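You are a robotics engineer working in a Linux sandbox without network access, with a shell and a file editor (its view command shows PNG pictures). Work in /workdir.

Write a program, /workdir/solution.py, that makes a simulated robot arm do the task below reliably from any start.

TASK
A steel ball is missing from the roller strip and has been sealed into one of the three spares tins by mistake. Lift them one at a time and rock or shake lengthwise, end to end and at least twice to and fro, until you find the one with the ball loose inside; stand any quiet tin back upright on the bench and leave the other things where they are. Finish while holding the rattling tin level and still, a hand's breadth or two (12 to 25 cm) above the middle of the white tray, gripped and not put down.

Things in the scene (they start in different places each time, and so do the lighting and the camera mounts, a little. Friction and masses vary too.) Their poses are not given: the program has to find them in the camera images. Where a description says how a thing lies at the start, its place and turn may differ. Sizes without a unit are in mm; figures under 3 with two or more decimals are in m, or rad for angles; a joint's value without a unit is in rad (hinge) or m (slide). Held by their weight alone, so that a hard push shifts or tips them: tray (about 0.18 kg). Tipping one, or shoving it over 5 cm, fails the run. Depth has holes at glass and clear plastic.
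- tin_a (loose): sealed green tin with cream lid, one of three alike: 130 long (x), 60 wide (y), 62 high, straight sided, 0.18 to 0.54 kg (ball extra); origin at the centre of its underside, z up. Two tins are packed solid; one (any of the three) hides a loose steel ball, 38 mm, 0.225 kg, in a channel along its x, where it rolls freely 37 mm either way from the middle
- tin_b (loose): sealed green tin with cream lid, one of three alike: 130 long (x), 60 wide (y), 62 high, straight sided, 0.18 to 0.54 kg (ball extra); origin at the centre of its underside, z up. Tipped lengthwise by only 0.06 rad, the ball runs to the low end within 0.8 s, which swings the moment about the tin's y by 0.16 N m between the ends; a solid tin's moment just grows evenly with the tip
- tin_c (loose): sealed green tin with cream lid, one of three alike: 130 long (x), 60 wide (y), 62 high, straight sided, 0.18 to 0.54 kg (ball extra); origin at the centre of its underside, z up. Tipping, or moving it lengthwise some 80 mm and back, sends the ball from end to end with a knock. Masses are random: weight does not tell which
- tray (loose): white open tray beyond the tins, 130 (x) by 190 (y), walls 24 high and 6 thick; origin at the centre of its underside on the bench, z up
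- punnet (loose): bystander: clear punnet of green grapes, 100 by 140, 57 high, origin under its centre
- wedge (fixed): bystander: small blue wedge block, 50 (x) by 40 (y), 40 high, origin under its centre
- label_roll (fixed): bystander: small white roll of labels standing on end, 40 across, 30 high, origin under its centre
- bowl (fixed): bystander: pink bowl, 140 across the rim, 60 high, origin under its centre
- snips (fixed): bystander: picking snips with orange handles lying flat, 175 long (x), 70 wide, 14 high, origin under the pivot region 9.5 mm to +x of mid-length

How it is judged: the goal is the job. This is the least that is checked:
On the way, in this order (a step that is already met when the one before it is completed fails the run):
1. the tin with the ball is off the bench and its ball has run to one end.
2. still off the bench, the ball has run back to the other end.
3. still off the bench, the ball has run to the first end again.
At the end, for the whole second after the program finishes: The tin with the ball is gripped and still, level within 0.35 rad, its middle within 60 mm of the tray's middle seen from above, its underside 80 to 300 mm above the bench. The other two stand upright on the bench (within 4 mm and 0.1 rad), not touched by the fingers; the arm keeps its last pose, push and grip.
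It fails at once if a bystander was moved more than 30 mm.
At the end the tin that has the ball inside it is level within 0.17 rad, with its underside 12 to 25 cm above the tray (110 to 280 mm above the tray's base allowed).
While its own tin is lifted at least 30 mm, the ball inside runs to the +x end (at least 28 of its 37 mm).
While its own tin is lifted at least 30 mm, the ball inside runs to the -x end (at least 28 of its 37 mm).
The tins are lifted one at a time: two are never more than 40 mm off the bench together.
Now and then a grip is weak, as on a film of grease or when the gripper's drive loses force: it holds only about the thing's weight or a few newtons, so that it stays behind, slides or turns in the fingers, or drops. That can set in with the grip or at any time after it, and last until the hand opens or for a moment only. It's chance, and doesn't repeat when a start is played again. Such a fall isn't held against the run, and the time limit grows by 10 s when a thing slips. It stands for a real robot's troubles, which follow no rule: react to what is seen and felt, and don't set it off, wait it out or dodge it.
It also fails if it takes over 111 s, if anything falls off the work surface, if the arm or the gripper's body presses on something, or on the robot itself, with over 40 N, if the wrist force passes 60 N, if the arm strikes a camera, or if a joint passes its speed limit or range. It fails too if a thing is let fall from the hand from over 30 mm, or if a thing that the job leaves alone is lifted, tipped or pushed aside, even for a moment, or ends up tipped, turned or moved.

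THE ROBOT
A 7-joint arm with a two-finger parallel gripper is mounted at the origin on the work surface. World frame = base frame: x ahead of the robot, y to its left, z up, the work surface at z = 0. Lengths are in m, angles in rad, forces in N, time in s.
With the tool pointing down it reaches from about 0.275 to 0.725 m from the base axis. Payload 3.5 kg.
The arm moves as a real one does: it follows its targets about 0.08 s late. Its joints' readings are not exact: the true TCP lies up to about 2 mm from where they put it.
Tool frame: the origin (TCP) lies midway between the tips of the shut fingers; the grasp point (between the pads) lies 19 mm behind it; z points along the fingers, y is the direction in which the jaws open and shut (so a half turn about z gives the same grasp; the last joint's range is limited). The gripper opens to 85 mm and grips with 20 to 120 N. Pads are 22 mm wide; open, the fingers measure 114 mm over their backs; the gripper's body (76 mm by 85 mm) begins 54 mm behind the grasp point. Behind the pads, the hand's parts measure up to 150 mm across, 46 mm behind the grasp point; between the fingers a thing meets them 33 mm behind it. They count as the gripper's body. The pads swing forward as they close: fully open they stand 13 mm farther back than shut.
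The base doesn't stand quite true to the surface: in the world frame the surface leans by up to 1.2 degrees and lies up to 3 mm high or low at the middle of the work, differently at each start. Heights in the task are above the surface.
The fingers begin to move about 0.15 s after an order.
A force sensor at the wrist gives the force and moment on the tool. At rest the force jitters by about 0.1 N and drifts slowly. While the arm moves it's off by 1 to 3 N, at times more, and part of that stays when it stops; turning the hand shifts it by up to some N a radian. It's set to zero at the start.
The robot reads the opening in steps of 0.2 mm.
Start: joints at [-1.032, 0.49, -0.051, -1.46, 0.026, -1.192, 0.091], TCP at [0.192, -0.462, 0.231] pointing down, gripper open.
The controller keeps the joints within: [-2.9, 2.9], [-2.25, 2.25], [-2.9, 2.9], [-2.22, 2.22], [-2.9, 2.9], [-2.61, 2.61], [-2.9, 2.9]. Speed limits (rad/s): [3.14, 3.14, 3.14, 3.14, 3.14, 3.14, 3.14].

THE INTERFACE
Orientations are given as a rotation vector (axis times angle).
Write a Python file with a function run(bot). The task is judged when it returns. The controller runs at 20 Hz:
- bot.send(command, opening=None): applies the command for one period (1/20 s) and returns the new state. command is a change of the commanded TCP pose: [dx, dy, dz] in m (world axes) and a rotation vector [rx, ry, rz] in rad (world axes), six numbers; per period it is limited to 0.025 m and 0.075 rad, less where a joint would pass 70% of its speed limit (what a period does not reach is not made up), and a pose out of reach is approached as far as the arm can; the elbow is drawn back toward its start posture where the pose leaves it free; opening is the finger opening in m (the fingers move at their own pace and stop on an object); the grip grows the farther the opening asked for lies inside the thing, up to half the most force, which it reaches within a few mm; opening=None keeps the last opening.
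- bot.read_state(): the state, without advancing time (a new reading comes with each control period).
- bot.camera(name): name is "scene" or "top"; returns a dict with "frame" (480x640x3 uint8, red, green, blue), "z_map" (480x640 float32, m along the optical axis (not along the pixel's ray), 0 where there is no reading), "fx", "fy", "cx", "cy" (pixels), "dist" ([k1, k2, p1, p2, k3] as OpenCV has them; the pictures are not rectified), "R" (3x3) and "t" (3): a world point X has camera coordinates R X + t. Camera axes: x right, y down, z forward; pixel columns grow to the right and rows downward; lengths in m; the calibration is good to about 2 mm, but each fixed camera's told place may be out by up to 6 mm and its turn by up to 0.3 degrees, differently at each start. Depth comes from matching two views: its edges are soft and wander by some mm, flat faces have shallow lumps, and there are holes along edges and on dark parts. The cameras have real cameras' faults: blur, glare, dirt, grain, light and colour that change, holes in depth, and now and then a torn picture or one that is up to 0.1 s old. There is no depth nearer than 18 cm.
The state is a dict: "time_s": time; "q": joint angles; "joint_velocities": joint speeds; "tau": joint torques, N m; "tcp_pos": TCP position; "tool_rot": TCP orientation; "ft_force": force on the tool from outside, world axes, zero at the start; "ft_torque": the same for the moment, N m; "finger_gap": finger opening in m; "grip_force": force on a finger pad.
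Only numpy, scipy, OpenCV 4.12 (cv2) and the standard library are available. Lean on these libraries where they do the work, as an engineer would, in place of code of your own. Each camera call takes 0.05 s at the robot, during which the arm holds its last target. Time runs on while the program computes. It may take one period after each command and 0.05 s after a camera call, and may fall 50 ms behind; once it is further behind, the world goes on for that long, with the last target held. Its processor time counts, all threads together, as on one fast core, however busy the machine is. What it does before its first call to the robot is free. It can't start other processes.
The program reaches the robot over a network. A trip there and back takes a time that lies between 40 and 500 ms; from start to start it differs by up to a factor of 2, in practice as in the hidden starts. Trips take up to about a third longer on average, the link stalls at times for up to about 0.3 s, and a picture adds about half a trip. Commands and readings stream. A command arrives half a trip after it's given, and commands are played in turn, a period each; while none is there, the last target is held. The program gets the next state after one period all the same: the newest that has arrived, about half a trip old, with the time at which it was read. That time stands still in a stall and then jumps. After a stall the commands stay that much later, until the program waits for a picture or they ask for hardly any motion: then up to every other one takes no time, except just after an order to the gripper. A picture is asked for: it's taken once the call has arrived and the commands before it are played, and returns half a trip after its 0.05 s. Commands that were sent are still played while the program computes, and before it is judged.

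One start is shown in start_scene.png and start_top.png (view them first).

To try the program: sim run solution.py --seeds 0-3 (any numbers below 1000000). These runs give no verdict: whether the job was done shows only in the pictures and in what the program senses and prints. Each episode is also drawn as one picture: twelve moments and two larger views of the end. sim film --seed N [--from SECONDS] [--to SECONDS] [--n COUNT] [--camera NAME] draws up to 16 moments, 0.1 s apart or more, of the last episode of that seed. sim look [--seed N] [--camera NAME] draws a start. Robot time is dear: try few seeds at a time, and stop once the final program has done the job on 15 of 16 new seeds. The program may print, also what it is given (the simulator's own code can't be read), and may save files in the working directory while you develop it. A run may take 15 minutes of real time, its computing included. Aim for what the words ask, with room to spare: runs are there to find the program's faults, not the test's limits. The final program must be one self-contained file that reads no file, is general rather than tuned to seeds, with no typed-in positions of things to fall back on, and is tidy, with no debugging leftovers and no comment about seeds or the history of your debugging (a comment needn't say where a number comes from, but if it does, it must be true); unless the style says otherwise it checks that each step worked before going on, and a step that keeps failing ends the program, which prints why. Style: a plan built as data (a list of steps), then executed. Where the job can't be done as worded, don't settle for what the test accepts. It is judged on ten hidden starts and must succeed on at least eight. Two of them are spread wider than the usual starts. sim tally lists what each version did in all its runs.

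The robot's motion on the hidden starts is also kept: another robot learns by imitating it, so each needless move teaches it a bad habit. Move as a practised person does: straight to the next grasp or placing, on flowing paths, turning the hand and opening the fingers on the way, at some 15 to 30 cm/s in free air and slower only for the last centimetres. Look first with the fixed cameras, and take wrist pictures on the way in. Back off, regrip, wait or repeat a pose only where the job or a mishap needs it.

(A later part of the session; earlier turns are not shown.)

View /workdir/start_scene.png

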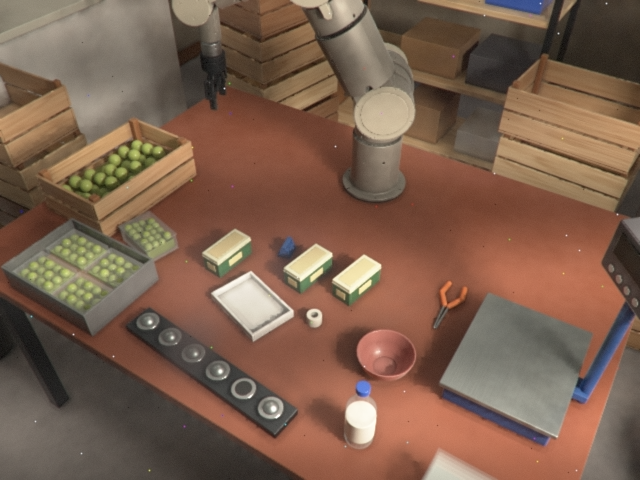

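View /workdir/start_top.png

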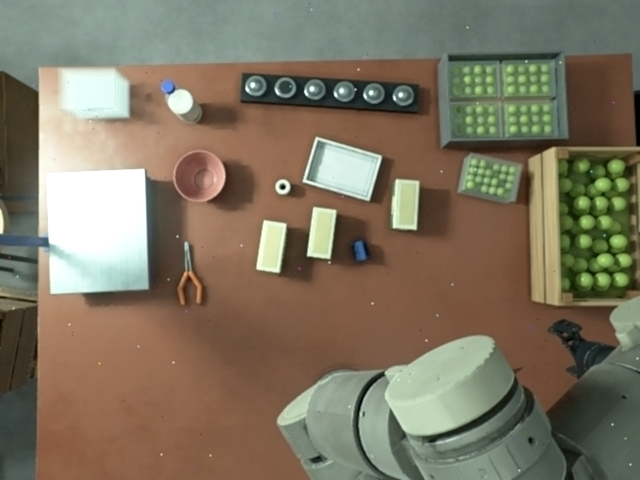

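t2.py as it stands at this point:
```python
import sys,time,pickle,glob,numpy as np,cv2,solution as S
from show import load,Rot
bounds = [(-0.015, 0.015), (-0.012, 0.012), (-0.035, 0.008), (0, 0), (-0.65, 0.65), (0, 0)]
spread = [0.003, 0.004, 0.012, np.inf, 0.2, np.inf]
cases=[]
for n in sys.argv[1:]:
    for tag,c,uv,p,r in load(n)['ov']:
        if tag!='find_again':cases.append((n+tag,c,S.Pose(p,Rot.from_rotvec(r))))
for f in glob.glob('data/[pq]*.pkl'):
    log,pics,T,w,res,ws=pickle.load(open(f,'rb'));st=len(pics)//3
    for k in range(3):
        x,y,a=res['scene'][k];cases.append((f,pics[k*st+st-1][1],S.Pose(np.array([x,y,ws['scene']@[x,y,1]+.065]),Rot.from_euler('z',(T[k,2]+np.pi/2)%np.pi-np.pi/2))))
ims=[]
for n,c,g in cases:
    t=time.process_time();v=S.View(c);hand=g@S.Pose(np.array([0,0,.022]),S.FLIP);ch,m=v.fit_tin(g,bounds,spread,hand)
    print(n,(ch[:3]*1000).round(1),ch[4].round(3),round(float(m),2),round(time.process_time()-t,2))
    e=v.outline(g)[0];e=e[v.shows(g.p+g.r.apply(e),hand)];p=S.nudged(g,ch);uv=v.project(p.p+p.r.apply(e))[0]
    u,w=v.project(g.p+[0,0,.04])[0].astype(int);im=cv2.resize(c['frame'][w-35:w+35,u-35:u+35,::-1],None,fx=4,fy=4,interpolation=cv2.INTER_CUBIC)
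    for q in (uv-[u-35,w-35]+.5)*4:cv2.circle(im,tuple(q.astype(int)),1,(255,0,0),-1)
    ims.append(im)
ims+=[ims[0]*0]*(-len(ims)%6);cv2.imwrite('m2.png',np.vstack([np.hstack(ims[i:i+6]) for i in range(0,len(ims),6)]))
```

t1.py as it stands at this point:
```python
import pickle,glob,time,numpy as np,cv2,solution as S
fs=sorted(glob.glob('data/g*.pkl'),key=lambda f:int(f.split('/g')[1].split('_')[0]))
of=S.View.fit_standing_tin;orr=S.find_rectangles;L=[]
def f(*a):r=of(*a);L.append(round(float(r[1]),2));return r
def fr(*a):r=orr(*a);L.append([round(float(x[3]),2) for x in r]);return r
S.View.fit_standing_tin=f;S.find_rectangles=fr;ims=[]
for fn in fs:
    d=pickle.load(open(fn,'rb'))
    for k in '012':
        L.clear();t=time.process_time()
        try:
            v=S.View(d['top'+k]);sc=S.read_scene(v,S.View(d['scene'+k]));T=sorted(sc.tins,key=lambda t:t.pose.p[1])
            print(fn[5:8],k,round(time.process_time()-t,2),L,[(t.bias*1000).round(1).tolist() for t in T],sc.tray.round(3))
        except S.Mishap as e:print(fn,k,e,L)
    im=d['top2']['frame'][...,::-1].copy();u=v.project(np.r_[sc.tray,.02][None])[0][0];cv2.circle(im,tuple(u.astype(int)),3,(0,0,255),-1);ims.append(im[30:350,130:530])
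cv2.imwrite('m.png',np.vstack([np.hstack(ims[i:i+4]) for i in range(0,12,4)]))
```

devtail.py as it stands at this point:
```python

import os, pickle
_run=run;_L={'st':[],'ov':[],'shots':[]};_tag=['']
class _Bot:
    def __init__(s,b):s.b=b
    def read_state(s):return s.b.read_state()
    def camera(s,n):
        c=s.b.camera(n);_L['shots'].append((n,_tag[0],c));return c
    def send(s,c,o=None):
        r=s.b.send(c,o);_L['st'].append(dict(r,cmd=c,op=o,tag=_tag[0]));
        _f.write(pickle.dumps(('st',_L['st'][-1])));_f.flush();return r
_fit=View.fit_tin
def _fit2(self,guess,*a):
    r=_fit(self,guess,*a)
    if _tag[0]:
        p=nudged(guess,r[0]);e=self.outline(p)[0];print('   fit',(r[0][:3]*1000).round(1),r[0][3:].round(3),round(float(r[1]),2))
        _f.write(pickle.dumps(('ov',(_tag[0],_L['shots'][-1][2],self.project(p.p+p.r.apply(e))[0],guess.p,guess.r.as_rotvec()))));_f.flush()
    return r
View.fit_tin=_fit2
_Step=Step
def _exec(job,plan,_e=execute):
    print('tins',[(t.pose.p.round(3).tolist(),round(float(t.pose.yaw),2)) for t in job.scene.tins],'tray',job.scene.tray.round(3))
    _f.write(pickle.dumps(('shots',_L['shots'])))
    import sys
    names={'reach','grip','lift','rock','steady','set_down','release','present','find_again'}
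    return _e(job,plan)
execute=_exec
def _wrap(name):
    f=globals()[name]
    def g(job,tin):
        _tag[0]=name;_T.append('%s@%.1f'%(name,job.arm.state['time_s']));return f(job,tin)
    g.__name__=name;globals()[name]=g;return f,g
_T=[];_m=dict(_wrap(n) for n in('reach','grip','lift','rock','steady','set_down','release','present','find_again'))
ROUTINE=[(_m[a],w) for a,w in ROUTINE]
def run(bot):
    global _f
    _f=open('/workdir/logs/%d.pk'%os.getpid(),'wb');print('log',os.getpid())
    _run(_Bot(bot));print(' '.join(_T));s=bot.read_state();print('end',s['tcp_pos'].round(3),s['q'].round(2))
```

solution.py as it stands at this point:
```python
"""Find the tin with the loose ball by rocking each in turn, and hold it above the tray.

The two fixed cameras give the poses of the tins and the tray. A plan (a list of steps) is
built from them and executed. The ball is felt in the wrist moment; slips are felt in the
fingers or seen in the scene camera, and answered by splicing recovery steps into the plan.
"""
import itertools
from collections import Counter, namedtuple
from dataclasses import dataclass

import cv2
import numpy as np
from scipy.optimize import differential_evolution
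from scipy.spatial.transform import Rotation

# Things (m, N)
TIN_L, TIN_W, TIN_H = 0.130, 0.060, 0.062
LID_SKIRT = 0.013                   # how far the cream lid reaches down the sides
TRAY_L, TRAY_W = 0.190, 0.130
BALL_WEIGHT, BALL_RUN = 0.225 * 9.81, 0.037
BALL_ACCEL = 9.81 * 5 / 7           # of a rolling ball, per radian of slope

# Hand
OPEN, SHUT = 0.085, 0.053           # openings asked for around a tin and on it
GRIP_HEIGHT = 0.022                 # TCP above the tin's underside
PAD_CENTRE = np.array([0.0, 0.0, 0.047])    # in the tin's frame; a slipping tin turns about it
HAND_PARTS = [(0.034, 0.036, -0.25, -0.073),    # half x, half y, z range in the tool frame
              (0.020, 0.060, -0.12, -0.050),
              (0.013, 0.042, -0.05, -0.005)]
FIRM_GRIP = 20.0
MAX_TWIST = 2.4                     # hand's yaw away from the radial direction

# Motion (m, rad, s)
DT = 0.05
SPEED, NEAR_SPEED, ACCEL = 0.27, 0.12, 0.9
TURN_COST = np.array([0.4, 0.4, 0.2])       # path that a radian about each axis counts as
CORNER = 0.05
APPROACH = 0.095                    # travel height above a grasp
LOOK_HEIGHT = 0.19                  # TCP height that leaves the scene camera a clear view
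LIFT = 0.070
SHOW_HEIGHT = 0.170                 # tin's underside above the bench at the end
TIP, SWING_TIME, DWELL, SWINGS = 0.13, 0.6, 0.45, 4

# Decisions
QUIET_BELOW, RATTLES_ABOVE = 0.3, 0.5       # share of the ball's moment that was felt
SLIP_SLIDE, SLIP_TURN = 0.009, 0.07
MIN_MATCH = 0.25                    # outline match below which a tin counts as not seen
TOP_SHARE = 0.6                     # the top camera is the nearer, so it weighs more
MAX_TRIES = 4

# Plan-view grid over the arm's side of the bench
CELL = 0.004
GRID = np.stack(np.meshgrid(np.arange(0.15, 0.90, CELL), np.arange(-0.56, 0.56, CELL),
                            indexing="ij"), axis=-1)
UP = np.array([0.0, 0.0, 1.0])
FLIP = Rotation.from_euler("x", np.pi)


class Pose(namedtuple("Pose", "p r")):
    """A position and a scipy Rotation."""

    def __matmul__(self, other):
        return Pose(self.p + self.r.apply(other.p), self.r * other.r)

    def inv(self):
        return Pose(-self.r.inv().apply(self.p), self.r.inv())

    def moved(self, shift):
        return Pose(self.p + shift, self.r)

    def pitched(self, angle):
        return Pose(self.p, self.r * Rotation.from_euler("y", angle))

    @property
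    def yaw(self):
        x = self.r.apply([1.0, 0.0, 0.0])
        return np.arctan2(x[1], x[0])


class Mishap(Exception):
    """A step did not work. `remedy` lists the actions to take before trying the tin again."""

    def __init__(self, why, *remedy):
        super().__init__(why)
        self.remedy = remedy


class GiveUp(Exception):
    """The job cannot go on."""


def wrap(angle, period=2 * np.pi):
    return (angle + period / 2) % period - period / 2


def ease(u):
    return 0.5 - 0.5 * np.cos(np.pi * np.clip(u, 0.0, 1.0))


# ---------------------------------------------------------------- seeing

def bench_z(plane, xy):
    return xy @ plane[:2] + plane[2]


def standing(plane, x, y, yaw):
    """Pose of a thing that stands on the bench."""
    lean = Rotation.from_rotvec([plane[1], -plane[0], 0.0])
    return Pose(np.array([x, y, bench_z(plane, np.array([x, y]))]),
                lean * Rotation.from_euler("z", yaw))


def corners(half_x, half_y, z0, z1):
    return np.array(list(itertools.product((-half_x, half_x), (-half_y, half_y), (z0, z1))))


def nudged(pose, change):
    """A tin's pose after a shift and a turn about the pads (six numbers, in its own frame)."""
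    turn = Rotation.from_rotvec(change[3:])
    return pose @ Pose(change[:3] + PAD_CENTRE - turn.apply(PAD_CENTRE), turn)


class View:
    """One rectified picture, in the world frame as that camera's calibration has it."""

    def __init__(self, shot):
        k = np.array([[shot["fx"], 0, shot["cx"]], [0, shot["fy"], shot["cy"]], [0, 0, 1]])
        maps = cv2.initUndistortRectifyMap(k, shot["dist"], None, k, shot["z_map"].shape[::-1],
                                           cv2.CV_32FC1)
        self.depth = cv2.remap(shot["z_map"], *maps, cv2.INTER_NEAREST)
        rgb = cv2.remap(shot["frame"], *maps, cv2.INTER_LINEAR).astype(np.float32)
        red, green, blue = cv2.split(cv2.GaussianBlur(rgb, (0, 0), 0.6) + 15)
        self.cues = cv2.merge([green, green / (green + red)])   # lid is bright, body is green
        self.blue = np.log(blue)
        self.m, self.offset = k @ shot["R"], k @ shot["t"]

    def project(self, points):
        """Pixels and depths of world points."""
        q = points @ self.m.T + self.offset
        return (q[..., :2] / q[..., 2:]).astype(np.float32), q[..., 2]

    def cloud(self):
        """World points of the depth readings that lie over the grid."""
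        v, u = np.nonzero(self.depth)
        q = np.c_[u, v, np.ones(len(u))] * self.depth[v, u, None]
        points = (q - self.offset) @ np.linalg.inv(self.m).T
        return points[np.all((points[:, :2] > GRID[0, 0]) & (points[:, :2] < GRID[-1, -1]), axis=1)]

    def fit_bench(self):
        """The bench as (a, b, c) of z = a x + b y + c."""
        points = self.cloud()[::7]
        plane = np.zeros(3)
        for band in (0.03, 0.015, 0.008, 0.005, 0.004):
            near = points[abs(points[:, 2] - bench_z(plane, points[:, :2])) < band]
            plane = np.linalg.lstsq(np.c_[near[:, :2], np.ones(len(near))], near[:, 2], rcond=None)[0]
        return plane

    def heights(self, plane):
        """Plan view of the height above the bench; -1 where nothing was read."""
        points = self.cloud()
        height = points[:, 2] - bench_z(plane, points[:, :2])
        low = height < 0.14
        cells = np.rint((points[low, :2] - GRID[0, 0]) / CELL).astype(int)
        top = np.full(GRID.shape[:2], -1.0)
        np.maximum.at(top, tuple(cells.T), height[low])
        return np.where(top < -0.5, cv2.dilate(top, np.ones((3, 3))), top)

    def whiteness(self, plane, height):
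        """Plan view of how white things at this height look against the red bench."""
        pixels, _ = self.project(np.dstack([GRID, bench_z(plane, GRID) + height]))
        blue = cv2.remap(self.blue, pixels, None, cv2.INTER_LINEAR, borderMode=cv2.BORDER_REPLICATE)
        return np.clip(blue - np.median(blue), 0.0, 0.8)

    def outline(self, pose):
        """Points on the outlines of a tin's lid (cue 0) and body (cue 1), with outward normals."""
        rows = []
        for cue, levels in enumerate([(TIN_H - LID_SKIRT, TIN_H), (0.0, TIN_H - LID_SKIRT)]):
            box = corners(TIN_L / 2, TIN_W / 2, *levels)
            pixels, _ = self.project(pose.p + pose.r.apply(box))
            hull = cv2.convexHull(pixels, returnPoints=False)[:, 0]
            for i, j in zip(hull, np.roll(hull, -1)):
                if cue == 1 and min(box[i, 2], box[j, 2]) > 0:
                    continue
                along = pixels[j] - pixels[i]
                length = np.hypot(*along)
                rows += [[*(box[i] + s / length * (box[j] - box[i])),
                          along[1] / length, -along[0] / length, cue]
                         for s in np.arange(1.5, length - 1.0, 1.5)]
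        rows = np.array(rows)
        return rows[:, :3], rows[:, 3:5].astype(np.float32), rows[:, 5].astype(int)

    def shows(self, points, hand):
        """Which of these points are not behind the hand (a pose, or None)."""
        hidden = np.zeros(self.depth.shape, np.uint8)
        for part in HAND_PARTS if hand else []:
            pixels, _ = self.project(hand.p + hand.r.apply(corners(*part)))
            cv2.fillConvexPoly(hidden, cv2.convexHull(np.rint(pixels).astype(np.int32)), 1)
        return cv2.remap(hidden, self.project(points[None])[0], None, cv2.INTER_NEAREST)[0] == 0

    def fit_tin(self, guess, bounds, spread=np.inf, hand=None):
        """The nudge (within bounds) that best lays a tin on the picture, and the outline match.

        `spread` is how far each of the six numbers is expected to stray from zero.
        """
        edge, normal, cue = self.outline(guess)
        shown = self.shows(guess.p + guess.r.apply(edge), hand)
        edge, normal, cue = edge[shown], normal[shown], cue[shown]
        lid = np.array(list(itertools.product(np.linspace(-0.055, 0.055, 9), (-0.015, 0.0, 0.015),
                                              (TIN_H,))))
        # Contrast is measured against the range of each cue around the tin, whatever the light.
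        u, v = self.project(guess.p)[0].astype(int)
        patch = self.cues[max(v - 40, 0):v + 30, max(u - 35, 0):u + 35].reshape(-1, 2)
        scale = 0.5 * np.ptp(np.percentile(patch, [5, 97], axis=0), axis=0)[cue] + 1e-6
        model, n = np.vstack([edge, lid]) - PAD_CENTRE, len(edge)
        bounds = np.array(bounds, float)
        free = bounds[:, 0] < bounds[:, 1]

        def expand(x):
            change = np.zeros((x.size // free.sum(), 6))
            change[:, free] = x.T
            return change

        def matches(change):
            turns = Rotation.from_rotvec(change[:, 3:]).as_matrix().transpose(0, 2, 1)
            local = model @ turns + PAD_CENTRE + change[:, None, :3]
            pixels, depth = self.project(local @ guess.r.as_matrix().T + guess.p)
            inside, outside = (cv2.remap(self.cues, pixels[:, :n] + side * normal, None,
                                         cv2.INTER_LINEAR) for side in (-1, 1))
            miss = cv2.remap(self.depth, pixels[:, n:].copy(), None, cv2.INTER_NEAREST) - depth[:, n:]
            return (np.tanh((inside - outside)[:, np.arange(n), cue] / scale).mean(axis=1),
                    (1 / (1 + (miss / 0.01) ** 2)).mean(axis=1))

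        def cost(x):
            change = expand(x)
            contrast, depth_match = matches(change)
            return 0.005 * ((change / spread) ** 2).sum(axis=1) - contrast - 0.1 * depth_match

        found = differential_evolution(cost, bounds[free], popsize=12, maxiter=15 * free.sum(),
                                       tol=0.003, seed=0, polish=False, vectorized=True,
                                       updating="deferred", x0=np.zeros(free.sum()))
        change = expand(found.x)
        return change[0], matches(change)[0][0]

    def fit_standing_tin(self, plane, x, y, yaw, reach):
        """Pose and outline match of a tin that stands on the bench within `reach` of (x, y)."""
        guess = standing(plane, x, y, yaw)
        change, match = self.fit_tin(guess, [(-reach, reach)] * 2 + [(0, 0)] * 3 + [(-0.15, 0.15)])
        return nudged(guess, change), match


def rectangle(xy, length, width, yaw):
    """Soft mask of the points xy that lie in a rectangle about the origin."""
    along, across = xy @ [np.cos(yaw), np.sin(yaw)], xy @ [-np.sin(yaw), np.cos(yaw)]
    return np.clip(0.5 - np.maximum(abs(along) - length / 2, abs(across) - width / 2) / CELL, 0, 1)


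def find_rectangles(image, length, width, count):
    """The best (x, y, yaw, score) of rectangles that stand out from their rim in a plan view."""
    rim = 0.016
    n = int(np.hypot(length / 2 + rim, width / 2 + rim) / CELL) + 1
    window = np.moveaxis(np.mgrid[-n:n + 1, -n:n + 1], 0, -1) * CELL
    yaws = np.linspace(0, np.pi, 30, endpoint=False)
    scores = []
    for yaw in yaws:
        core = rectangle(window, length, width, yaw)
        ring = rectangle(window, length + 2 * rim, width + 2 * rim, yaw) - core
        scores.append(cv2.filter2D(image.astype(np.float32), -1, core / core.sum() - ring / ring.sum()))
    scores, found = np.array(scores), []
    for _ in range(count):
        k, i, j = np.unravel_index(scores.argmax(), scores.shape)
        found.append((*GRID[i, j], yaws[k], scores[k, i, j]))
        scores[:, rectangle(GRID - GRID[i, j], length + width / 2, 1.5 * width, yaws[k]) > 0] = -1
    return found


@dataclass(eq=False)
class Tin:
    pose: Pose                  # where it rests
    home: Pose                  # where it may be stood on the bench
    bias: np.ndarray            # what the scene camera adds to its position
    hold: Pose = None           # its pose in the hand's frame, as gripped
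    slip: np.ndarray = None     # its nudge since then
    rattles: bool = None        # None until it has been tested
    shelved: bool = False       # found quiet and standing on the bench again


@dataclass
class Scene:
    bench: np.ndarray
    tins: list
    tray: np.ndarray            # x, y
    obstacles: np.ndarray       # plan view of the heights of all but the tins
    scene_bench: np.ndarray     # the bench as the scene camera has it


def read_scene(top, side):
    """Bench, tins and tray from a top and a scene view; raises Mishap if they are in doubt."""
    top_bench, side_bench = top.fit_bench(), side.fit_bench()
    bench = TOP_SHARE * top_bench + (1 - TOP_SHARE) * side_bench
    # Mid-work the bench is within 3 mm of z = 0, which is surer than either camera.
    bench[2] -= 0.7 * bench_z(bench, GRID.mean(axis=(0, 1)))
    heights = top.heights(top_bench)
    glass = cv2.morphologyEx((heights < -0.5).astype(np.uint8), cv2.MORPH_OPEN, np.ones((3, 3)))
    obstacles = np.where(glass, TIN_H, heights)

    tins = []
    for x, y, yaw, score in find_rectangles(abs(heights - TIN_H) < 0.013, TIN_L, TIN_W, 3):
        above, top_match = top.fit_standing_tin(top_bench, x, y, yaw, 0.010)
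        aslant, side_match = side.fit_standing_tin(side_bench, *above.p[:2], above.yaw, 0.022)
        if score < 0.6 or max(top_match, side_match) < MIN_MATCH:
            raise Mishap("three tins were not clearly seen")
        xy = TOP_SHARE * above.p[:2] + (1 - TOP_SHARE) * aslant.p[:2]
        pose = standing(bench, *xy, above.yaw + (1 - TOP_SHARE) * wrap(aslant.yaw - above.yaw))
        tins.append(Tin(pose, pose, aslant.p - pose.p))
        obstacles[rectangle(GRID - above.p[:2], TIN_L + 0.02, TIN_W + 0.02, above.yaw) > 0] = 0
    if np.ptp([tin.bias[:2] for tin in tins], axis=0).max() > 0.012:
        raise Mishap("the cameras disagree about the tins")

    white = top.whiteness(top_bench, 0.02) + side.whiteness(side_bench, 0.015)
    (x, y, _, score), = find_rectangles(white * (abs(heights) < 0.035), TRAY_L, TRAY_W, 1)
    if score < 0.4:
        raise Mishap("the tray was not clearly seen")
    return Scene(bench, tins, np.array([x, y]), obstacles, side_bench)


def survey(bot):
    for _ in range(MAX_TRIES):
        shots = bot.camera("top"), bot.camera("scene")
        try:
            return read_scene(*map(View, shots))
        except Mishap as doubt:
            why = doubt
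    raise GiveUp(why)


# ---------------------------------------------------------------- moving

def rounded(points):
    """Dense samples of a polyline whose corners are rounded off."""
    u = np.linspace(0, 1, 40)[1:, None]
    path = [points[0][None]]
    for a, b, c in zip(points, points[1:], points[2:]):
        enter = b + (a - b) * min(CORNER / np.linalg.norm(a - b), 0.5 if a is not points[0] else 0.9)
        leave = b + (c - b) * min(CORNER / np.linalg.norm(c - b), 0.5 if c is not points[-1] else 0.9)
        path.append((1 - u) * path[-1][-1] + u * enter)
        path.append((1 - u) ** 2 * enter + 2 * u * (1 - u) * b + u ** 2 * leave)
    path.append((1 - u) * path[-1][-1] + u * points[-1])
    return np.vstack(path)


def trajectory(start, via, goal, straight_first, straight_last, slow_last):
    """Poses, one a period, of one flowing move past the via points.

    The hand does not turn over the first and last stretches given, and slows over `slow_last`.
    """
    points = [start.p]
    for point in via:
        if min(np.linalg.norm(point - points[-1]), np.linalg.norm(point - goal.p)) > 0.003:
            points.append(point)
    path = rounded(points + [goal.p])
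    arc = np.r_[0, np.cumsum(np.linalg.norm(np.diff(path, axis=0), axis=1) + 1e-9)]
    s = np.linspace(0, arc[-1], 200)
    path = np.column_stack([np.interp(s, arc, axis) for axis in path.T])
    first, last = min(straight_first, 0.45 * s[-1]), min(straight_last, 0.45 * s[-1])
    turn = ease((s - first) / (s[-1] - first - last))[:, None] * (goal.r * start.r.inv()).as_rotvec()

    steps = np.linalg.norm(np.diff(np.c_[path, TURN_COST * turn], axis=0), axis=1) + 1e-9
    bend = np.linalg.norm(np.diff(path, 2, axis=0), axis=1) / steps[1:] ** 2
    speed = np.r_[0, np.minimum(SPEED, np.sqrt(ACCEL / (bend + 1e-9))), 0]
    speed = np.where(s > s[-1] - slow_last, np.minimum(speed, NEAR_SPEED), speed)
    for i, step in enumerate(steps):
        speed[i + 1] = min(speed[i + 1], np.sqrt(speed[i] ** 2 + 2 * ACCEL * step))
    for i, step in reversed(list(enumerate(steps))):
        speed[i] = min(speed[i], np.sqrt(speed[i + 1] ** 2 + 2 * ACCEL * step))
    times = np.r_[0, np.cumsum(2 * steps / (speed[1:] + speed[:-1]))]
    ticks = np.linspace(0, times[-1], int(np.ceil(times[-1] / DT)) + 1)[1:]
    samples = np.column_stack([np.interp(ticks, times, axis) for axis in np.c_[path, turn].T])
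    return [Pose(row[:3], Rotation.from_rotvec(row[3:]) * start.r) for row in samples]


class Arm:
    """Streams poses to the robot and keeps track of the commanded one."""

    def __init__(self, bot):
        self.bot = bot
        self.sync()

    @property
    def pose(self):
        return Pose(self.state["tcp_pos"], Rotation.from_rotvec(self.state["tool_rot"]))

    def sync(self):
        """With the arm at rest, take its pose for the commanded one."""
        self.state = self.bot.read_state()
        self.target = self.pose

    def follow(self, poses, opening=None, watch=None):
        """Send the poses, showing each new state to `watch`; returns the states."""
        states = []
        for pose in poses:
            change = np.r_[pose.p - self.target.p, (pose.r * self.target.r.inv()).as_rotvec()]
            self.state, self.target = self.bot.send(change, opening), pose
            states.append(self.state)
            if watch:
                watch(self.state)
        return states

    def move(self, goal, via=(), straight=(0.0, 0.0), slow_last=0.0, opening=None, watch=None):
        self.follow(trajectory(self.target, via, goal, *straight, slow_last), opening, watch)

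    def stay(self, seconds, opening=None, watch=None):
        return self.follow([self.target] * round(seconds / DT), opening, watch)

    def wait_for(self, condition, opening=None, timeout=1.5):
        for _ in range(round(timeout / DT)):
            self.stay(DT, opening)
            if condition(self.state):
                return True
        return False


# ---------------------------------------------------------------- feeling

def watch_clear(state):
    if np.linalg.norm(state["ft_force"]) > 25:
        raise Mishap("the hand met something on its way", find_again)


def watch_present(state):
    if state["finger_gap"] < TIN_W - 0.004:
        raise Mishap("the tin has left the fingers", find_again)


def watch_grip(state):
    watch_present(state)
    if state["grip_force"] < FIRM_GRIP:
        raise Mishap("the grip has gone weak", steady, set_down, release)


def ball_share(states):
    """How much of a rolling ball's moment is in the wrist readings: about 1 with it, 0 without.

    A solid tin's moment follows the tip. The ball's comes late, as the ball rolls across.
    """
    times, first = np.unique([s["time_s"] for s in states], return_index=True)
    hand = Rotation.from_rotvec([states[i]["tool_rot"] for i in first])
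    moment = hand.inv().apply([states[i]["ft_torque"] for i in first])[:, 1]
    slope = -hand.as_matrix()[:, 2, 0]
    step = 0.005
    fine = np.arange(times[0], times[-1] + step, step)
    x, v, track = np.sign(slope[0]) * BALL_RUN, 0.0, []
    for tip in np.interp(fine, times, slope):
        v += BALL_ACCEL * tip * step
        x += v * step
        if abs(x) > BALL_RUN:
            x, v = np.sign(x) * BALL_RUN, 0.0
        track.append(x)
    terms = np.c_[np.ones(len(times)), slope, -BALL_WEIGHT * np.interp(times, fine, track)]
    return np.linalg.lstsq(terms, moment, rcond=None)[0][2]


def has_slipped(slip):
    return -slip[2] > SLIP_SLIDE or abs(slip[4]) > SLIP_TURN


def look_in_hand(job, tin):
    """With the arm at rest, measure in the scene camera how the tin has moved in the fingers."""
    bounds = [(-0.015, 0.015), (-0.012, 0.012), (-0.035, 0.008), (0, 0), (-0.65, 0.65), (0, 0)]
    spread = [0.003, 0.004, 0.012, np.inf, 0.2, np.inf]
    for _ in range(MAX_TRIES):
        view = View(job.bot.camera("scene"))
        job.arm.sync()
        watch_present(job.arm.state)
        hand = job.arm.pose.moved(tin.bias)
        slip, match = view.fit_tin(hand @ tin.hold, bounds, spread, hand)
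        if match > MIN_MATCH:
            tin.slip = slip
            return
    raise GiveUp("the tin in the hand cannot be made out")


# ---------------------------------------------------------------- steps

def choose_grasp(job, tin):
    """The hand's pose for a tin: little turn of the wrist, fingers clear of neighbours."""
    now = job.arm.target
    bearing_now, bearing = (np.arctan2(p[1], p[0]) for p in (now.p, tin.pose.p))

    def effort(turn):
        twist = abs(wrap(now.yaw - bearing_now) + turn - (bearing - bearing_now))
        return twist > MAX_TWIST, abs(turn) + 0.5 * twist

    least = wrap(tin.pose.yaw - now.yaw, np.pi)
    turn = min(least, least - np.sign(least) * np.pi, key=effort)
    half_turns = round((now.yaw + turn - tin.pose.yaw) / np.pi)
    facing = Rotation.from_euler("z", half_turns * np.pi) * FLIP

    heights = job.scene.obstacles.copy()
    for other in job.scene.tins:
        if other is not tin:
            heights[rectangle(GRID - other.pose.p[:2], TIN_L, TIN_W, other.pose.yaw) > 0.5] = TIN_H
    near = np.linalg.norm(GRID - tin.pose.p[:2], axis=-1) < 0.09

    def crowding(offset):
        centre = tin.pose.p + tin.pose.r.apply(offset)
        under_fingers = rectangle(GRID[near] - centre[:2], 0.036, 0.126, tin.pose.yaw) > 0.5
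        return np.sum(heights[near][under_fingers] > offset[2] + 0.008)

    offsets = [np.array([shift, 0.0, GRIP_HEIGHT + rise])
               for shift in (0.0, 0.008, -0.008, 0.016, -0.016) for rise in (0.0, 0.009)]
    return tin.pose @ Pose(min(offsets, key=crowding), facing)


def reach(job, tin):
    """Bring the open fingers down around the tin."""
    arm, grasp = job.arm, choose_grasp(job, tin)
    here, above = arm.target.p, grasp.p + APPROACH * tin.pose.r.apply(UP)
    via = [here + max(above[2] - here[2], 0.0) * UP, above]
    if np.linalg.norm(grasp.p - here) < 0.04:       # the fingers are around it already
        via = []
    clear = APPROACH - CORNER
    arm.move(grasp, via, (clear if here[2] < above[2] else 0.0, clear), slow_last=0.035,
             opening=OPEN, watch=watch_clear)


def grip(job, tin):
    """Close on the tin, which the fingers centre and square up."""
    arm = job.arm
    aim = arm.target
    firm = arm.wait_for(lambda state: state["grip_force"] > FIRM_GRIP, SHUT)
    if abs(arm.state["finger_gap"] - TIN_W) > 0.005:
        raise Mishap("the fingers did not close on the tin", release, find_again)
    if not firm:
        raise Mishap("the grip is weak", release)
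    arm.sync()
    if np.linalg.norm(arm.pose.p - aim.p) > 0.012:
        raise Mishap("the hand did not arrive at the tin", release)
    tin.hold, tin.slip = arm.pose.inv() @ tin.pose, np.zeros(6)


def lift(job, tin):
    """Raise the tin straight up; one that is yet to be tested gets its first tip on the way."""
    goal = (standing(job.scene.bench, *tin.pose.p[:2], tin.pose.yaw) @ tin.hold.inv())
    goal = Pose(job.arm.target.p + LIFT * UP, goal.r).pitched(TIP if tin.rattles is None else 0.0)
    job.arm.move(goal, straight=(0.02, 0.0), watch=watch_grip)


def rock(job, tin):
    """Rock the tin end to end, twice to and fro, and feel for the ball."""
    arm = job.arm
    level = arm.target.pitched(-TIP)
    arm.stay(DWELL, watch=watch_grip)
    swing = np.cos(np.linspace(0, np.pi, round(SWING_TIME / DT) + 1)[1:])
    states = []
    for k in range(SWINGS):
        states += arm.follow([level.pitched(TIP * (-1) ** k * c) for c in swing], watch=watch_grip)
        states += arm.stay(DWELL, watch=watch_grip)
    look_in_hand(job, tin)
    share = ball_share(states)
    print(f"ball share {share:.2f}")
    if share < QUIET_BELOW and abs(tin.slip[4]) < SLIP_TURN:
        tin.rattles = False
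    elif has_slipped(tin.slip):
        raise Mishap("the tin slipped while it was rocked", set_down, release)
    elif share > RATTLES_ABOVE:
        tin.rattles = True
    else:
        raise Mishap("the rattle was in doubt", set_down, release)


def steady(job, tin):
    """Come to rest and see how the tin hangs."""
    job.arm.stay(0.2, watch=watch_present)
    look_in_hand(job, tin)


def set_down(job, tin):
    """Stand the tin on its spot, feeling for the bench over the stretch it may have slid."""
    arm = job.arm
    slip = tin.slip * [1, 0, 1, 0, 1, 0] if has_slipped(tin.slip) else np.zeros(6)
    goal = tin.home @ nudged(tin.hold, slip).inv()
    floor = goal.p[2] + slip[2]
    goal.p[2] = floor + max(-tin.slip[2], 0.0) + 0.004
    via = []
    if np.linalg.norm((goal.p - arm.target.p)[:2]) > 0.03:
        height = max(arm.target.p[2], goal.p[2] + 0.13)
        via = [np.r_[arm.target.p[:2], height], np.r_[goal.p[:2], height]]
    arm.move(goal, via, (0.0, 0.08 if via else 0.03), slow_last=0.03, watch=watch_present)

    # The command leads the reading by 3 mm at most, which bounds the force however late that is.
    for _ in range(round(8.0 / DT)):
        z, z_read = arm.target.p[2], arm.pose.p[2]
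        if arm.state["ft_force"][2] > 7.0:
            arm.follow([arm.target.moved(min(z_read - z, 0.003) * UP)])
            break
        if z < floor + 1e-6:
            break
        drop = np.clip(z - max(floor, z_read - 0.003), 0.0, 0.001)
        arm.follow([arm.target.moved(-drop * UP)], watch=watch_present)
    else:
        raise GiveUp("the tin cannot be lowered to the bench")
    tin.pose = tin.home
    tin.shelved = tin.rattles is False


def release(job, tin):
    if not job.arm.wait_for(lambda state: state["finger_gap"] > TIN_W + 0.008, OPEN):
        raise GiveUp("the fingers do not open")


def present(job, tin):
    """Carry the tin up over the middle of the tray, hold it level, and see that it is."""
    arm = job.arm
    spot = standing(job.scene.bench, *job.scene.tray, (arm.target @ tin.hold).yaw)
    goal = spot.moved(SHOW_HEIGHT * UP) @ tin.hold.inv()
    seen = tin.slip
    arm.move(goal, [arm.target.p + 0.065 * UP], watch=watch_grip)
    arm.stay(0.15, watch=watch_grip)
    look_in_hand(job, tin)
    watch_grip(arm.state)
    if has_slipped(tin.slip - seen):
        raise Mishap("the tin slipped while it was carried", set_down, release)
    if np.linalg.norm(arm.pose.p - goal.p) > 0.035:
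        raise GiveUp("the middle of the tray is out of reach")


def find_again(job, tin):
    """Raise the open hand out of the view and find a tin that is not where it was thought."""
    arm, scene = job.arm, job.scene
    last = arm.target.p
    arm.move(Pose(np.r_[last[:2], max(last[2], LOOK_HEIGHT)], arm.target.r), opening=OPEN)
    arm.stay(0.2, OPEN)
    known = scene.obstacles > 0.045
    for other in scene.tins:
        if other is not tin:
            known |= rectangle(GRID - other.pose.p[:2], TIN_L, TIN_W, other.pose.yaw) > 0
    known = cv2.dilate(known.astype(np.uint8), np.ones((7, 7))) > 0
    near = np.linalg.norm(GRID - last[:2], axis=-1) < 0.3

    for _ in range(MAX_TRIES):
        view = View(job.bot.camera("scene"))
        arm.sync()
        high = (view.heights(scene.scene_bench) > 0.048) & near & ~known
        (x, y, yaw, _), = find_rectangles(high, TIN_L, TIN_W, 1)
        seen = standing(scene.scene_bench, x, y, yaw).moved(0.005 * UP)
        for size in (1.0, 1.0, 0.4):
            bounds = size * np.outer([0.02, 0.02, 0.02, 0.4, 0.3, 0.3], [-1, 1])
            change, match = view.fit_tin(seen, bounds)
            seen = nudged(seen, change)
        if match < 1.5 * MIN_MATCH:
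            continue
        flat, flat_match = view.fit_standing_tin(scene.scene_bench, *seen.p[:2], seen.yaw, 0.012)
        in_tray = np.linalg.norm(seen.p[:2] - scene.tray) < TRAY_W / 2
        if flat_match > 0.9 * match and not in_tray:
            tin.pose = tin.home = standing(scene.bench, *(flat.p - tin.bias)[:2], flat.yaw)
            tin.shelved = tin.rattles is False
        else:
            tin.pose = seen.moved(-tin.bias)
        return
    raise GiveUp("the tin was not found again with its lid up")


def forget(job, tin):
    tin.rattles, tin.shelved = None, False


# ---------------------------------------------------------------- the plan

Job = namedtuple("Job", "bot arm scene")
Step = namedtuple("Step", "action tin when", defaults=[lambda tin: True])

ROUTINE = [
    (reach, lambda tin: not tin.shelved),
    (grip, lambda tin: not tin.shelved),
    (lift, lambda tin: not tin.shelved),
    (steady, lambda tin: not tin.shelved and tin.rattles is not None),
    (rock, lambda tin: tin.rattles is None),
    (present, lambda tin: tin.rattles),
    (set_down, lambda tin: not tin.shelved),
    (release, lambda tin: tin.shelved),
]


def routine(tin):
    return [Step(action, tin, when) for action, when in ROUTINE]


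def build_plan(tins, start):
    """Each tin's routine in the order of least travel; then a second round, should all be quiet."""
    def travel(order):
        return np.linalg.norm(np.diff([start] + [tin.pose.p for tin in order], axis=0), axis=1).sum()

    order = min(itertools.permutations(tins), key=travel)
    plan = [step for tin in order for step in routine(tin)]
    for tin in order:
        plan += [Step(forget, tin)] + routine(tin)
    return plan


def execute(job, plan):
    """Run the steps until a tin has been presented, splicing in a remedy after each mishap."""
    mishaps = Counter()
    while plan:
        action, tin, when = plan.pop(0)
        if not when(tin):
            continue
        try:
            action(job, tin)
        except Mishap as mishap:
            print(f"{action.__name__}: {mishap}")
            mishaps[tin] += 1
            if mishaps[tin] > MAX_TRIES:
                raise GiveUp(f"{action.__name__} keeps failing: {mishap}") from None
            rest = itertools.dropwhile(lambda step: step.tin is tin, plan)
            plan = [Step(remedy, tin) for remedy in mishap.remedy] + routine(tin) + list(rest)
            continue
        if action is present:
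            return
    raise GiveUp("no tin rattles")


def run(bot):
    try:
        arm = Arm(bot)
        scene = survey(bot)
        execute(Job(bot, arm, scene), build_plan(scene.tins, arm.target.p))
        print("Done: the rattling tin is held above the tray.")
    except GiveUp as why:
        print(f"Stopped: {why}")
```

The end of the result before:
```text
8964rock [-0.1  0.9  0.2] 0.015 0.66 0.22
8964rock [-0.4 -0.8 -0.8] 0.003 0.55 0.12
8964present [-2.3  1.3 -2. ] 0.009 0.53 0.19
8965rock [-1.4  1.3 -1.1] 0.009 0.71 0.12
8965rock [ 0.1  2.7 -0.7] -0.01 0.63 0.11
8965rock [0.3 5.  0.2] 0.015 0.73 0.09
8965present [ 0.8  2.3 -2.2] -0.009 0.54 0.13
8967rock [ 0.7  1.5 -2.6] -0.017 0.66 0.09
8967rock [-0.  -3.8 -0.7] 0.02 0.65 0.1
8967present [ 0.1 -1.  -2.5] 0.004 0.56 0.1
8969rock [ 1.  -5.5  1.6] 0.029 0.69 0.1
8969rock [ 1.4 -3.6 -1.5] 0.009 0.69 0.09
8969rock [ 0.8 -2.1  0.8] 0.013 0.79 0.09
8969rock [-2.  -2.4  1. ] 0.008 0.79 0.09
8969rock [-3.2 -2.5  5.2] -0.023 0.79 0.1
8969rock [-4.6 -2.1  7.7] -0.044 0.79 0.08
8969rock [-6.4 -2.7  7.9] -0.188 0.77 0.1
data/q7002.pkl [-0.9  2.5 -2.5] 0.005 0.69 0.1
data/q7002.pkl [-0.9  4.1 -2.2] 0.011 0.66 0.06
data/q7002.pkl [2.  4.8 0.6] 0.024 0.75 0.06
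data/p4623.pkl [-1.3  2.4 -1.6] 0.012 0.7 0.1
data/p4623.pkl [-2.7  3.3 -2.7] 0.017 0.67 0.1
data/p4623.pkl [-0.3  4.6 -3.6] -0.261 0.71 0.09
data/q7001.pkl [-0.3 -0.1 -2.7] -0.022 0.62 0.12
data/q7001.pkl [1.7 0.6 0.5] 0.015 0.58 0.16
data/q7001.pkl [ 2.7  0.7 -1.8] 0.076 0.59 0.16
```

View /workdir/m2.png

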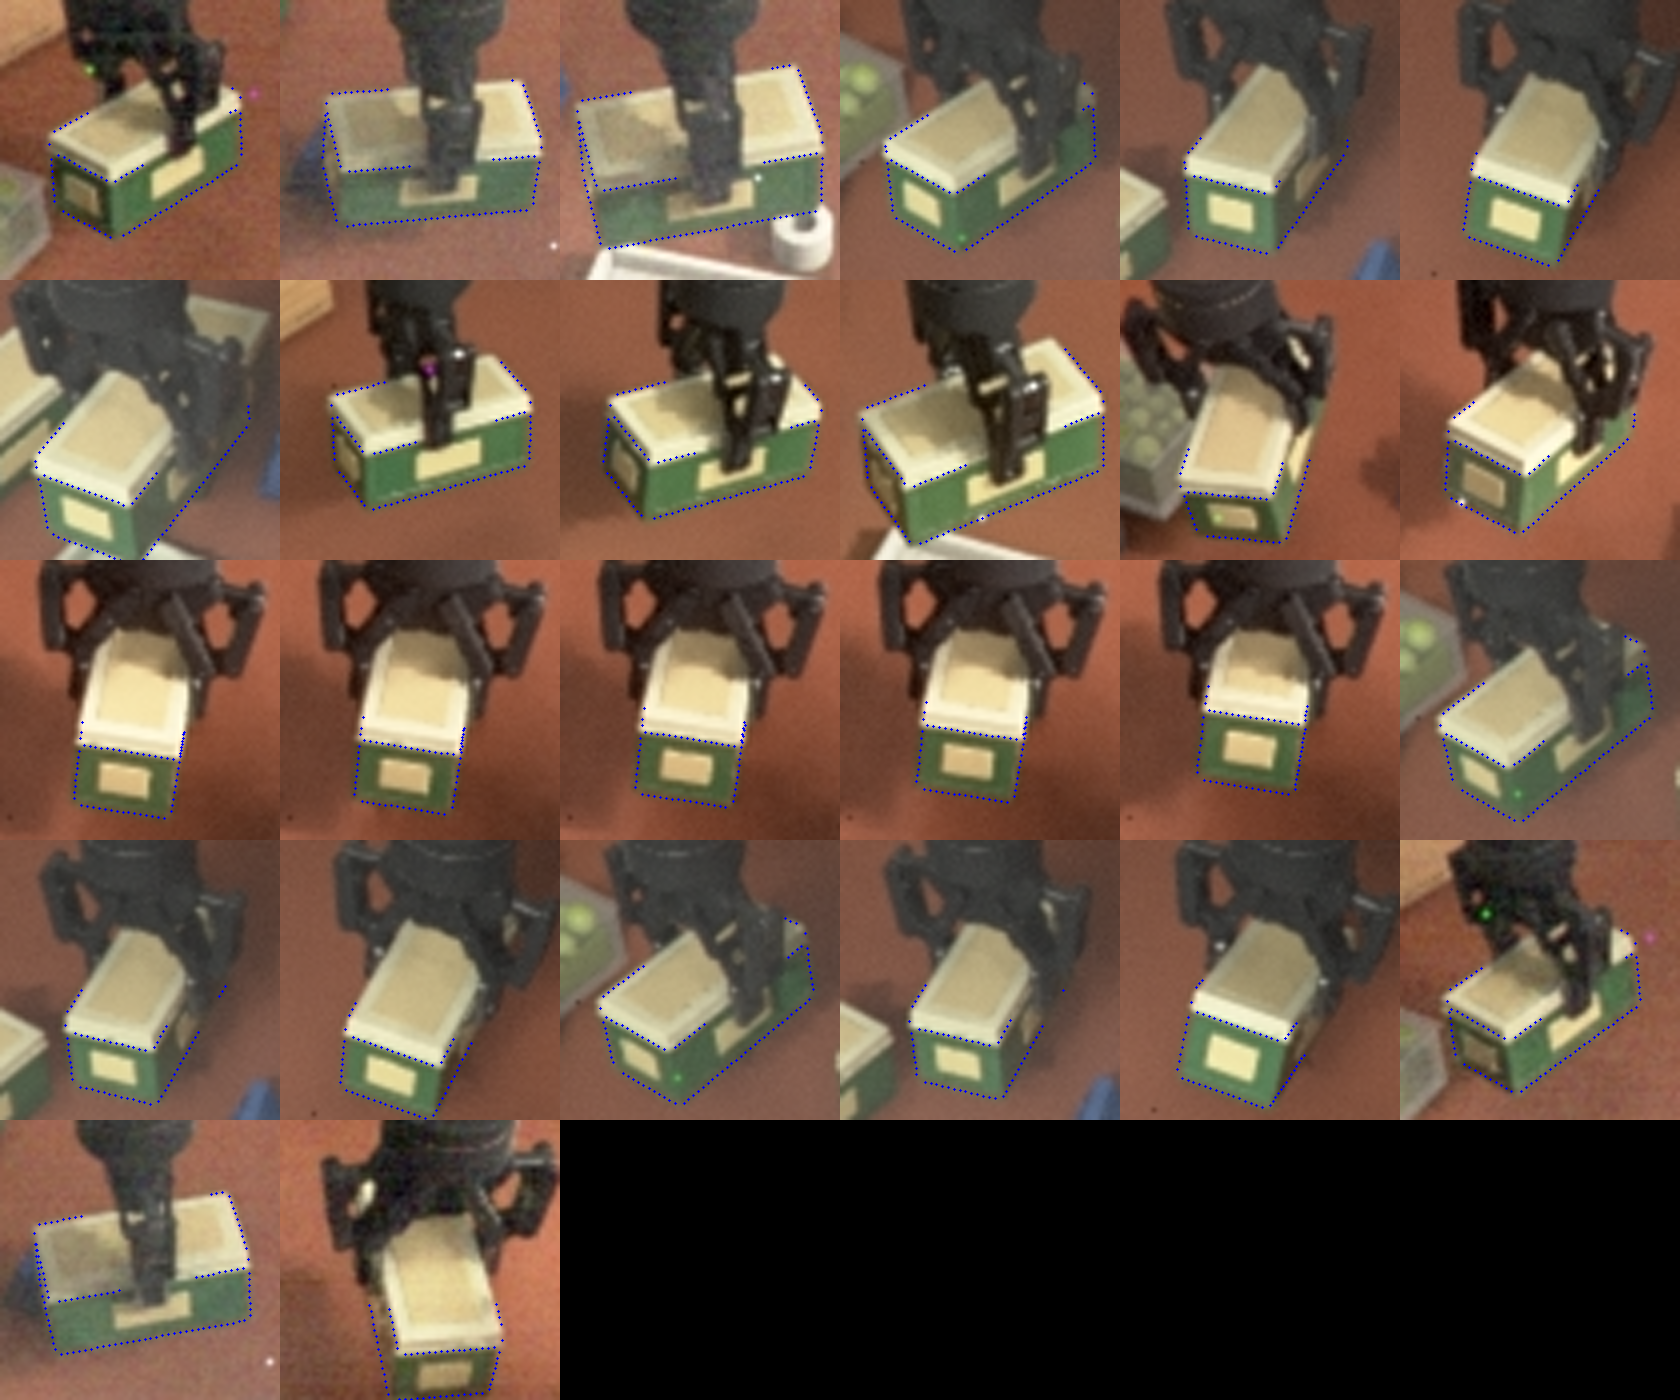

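```bash
cd /workdir; python3 - <<'E'
exec(open('ed.py').read())
rep('''(0.020, 0.060, -0.12, -0.050),
              (0.013, 0.042, -0.05, -0.005)]''','''(0.020, 0.060, -0.12, -0.050)]''')
rep('''def fit_standing_tin(self, plane, x, y, yaw, reach):''','''def fit_standing_tin(self, plane, x, y, yaw, reach, hand=None):''')
rep('''        change, match = self.fit_tin(guess, [(-reach, reach)] * 2 + [(0, 0)] * 3 + [(-0.15, 0.15)])
''','''        bounds = [(-reach, reach)] * 2 + [(0, 0)] * 3 + [(-0.15, 0.15)]
        change, match = self.fit_tin(guess, bounds, hand=hand)
''')
rep('''    slip = tin.slip * [1, 0, 1, 0, 1, 0] if has_slipped(tin.slip) else np.zeros(6)
    goal = tin.home @ nudged(tin.hold, slip).inv()
    floor = goal.p[2] + slip[2]
    goal.p[2] = floor + max(-tin.slip[2], 0.0) + 0.004
''','''    turned = tin.slip[4] if abs(tin.slip[4]) > SLIP_TURN else 0.0
    undone = np.clip(turned, -MAX_TILT, MAX_TILT)
    goal = tin.home @ nudged(tin.hold, np.array([0, 0, 0, 0, undone, 0])).inv()
    floor = goal.p[2]
    goal.p[2] += 0.004 + max(-tin.slip[2], 0.0) + TIN_L / 2 * abs(tin.slip[4] - 0.7 * undone)
''')
rep('''        if arm.state["ft_force"][2] > 7.0:''','''        if arm.state["ft_force"][2] > 8.0:''')
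rep('''MAX_TWIST = 2.4  ''','''MAX_TILT = 0.3                      # of the hand, to level a tin that has turned in it
MAX_REACH = 0.72
MAX_TWIST = 2.4  ''')
rep('''    tin.pose = tin.home
    tin.shelved = tin.rattles is False
''','''    tin.pose = tin.home
    if has_slipped(tin.slip) and tin.rattles is False:
        raise Mishap("the tin was stood down after a slip", release, look_down)
    tin.shelved = tin.rattles is False
''')
rep('''def present(job, tin):''','''def look_down(job, tin):
    """See where a tin that had slipped has come to stand between the open fingers."""
    job.arm.stay(0.15)
    view = View(job.bot.camera("scene"))
    job.arm.sync()
    seen, match = view.fit_standing_tin(job.scene.scene_bench, *(tin.home.p + tin.bias)[:2],
                                        tin.home.yaw, 0.025, job.arm.pose.moved(tin.bias))
    if match < MIN_MATCH:
        raise Mishap("the tin is not standing where it was put", find_again)
    stands_at(job, tin, seen)


def stands_at(job, tin, seen):
    tin.pose = tin.home = standing(job.scene.bench, *(seen.p - tin.bias)[:2], seen.yaw)
    tin.shelved = tin.rattles is False


def present(job, tin):''')
rep('''            tin.pose = tin.home = standing(scene.bench, *(flat.p - tin.bias)[:2], flat.yaw)
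            tin.shelved = tin.rattles is False
''','''            stands_at(job, tin, flat)
''')
s=s.replace("set_down, release)","*PUT_BACK)")
rep('''Job = namedtuple''','''PUT_BACK = set_down, release, look_down

Job = namedtuple''')
rep('''    spot = standing(job.scene.bench, *job.scene.tray, (arm.target @ tin.hold).yaw)
''','''    tray = job.scene.tray
    spot = standing(job.scene.bench, *tray * min(1.0, MAX_REACH / np.linalg.norm(tray)),
                    (arm.target @ tin.hold).yaw)
''')
rep('''    if np.linalg.norm(arm.pose.p - goal.p) > 0.035:''','''    if np.linalg.norm((arm.pose @ tin.hold).p[:2] - tray) > 0.05:''')
rep('''    (release, lambda tin: tin.shelved),
''','''    (release, lambda tin: job_holds(tin)),
''') if 0 else None
save()
E
sed -i "s/^    _run(_Bot(bot));/    b=_Bot(bot);_run(b);_tag[0]='end';E=[b.send(np.zeros(6)) for _ in range(20)];print('still mm',(np.ptp([e['tcp_pos'] for e in E],axis=0)*1000).round(1),'Mstd',np.std([e['ft_torque'] for e in E],axis=0).round(2),'gap',round(E[-1]['finger_gap'],4));/; s/for n in('reach',/for n in('look_down','reach',/; s/^ROUTINE=/PUT_BACK=tuple(_m[a] for a in PUT_BACK);ROUTINE=/" devtail.py
OMP_NUM_THREADS=1 python3 t2.py 8964 8965 8967 8969;OMP_NUM_THREADS=1 python3 t1.py | awk 'NR%3==1'
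```

```text
8964rock [0.4 1.2 0.3] 0.009 0.65 0.11
8964rock [-0.2 -0.6 -1.1] -0.005 0.54 0.09
8964present [-2.3  1.3 -2. ] 0.009 0.53 0.1
8965rock [-0.8  0.5 -1.4] -0.002 0.7 0.11
8965rock [-0.2  2.5 -0.8] -0.012 0.61 0.08
8965rock [1.1 5.4 0.3] 0.003 0.68 0.1
8965present [ 1.3  2.3 -1.4] -0.004 0.54 0.1
8967rock [-0.7  1.  -2.1] -0.014 0.63 0.08
8967rock [-0.9 -3.3 -1.1] 0.008 0.64 0.09
8967present [ 0.3 -1.  -2.8] -0.002 0.56 0.11
8969rock [ 1.2 -5.6  2.8] 0.049 0.68 0.1
8969rock [ 1.1 -3.9 -2. ] 0.016 0.69 0.11
8969rock [ 0.6 -2.  -0.1] -0.007 0.77 0.09
8969rock [-0.6 -2.5 -2. ] -0.059 0.75 0.09
8969rock [-2.1 -2.5  3.9] -0.057 0.75 0.34
8969rock [-3.3 -2.6  5.3] -0.097 0.74 0.16
8969rock [-2.2 -2.9  5.2] -0.278 0.71 0.11
data/q7002.pkl [-1.3  2.1 -2.9] 0.011 0.69 0.18
data/q7002.pkl [-2.2  3.5 -2.8] 0.022 0.63 0.14
data/q7002.pkl [1.5 4.9 0.1] 0.022 0.72 0.14
data/p4623.pkl [-1.2  2.2 -1.7] 0.014 0.7 0.1
data/p4623.pkl [-3.4  3.1 -3.2] 0.018 0.63 0.14
data/p4623.pkl [-1.3  4.4 -4.7] -0.263 0.64 0.09
data/q7001.pkl [ 0.9 -1.2 -3.5] 0.007 0.62 0.08
data/q7001.pkl [1.7 0.6 0.5] 0.015 0.58 0.08
data/q7001.pkl [ 2.6  0.9 -2.1] 0.081 0.61 0.07
g0_ 0 0.96 [[0.87, 0.86, 0.8], 0.68, 0.72, 0.67, 0.57, 0.65, 0.71, [1.03]] [[-6.1, 3.2, 9.1], [-5.4, 2.1, 9.3], [-7.1, 1.7, 9.7]] [0.674 0.132]
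g1_ 0 1.01 [[0.87, 0.87, 0.77], 0.77, 0.77, 0.65, 0.69, 0.67, 0.73, [1.12]] [[1.8, 0.7, -4.1], [-1.2, 1.3, -4.3], [-0.9, 1.2, -4.3]] [ 0.702 -0.024]
g2_ 0 0.9 [[0.89, 0.83, 0.81], 0.78, 0.72, 0.67, 0.75, 0.74, 0.7, [1.0]] [[-5.8, 5.1, -7.1], [-5.6, 3.6, -6.5], [-5.5, 2.5, -5.8]] [0.63  0.112]
g3_ 0 0.79 [[0.9, 0.87, 0.84], 0.78, 0.7, 0.78, 0.73, 0.65, 0.69, [1.14]] [[2.1, 2.4, 9.6], [2.2, 0.8, 9.5], [1.7, 0.3, 9.4]] [ 0.638 -0.04 ]
g4_ 0 1.02 [[0.87, 0.87, 0.86], 0.68, 0.69, 0.67, 0.75, 0.72, 0.75, [0.85]] [[1.2, -6.1, -8.7], [1.8, -6.2, -9.1], [1.5, -7.0, -9.9]] [0.702 0.024]
g5_ 0 0.81 [[0.85, 0.85, 0.83], 0.73, 0.65, 0.76, 0.66, 0.79, 0.67, [0.98]] [[-4.7, 1.9, 0.5], [-3.5, 2.8, 0.3], [-4.3, 2.5, 0.2]] [ 0.65  -0.124]
g6_ 0 0.79 [[0.88, 0.86, 0.85], 0.74, 0.74, 0.75, 0.61, 0.7, 0.76, [1.14]] [[6.5, 2.8, 3.7], [6.1, 1.3, 4.3], [3.4, -0.3, 5.2]] [0.698 0.044]
g7_ 0 0.71 [[0.87, 0.86, 0.85], 0.65, 0.77, 0.7, 0.79, 0.62, 0.75, [1.06]] [[1.7, -4.7, 0.1], [1.0, -2.8, -0.9], [-2.5, -3.5, -1.4]] [ 0.682 -0.108]
g8_ 0 0.77 [[0.88, 0.86, 0.86], 0.74, 0.74, 0.78, 0.7, 0.68, 0.72, [1.09]] [[-1.5, -2.9, -6.4], [-0.6, -2.3, -7.0], [-1.3, -1.2, -7.9]] [0.714 0.016]
g9_ 0 0.83 [[0.88, 0.86, 0.83], 0.5, 0.71, 0.59, 0.79, 0.61, 0.77, [0.87]] [[1.8, -2.9, -0.6], [2.4, -2.4, -0.6], [2.0, -2.4, -0.8]] [0.71  0.012]
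g10 0 0.83 [[0.88, 0.87, 0.85], 0.72, 0.74, 0.63, 0.77, 0.69, 0.79, [0.95]] [[-4.5, 2.2, -3.7], [-5.5, 1.0, -3.4], [-6.0, 1.7, -3.1]] [ 0.698 -0.104]
g11 0 0.83 [[0.87, 0.84, 0.84], 0.8, 0.7, 0.8, 0.8, 0.69, 0.76, [1.13]] [[2.5, 3.0, -0.8], [2.8, 4.1, -1.2], [2.2, 4.7, -1.4]] [0.666 0.104]
```

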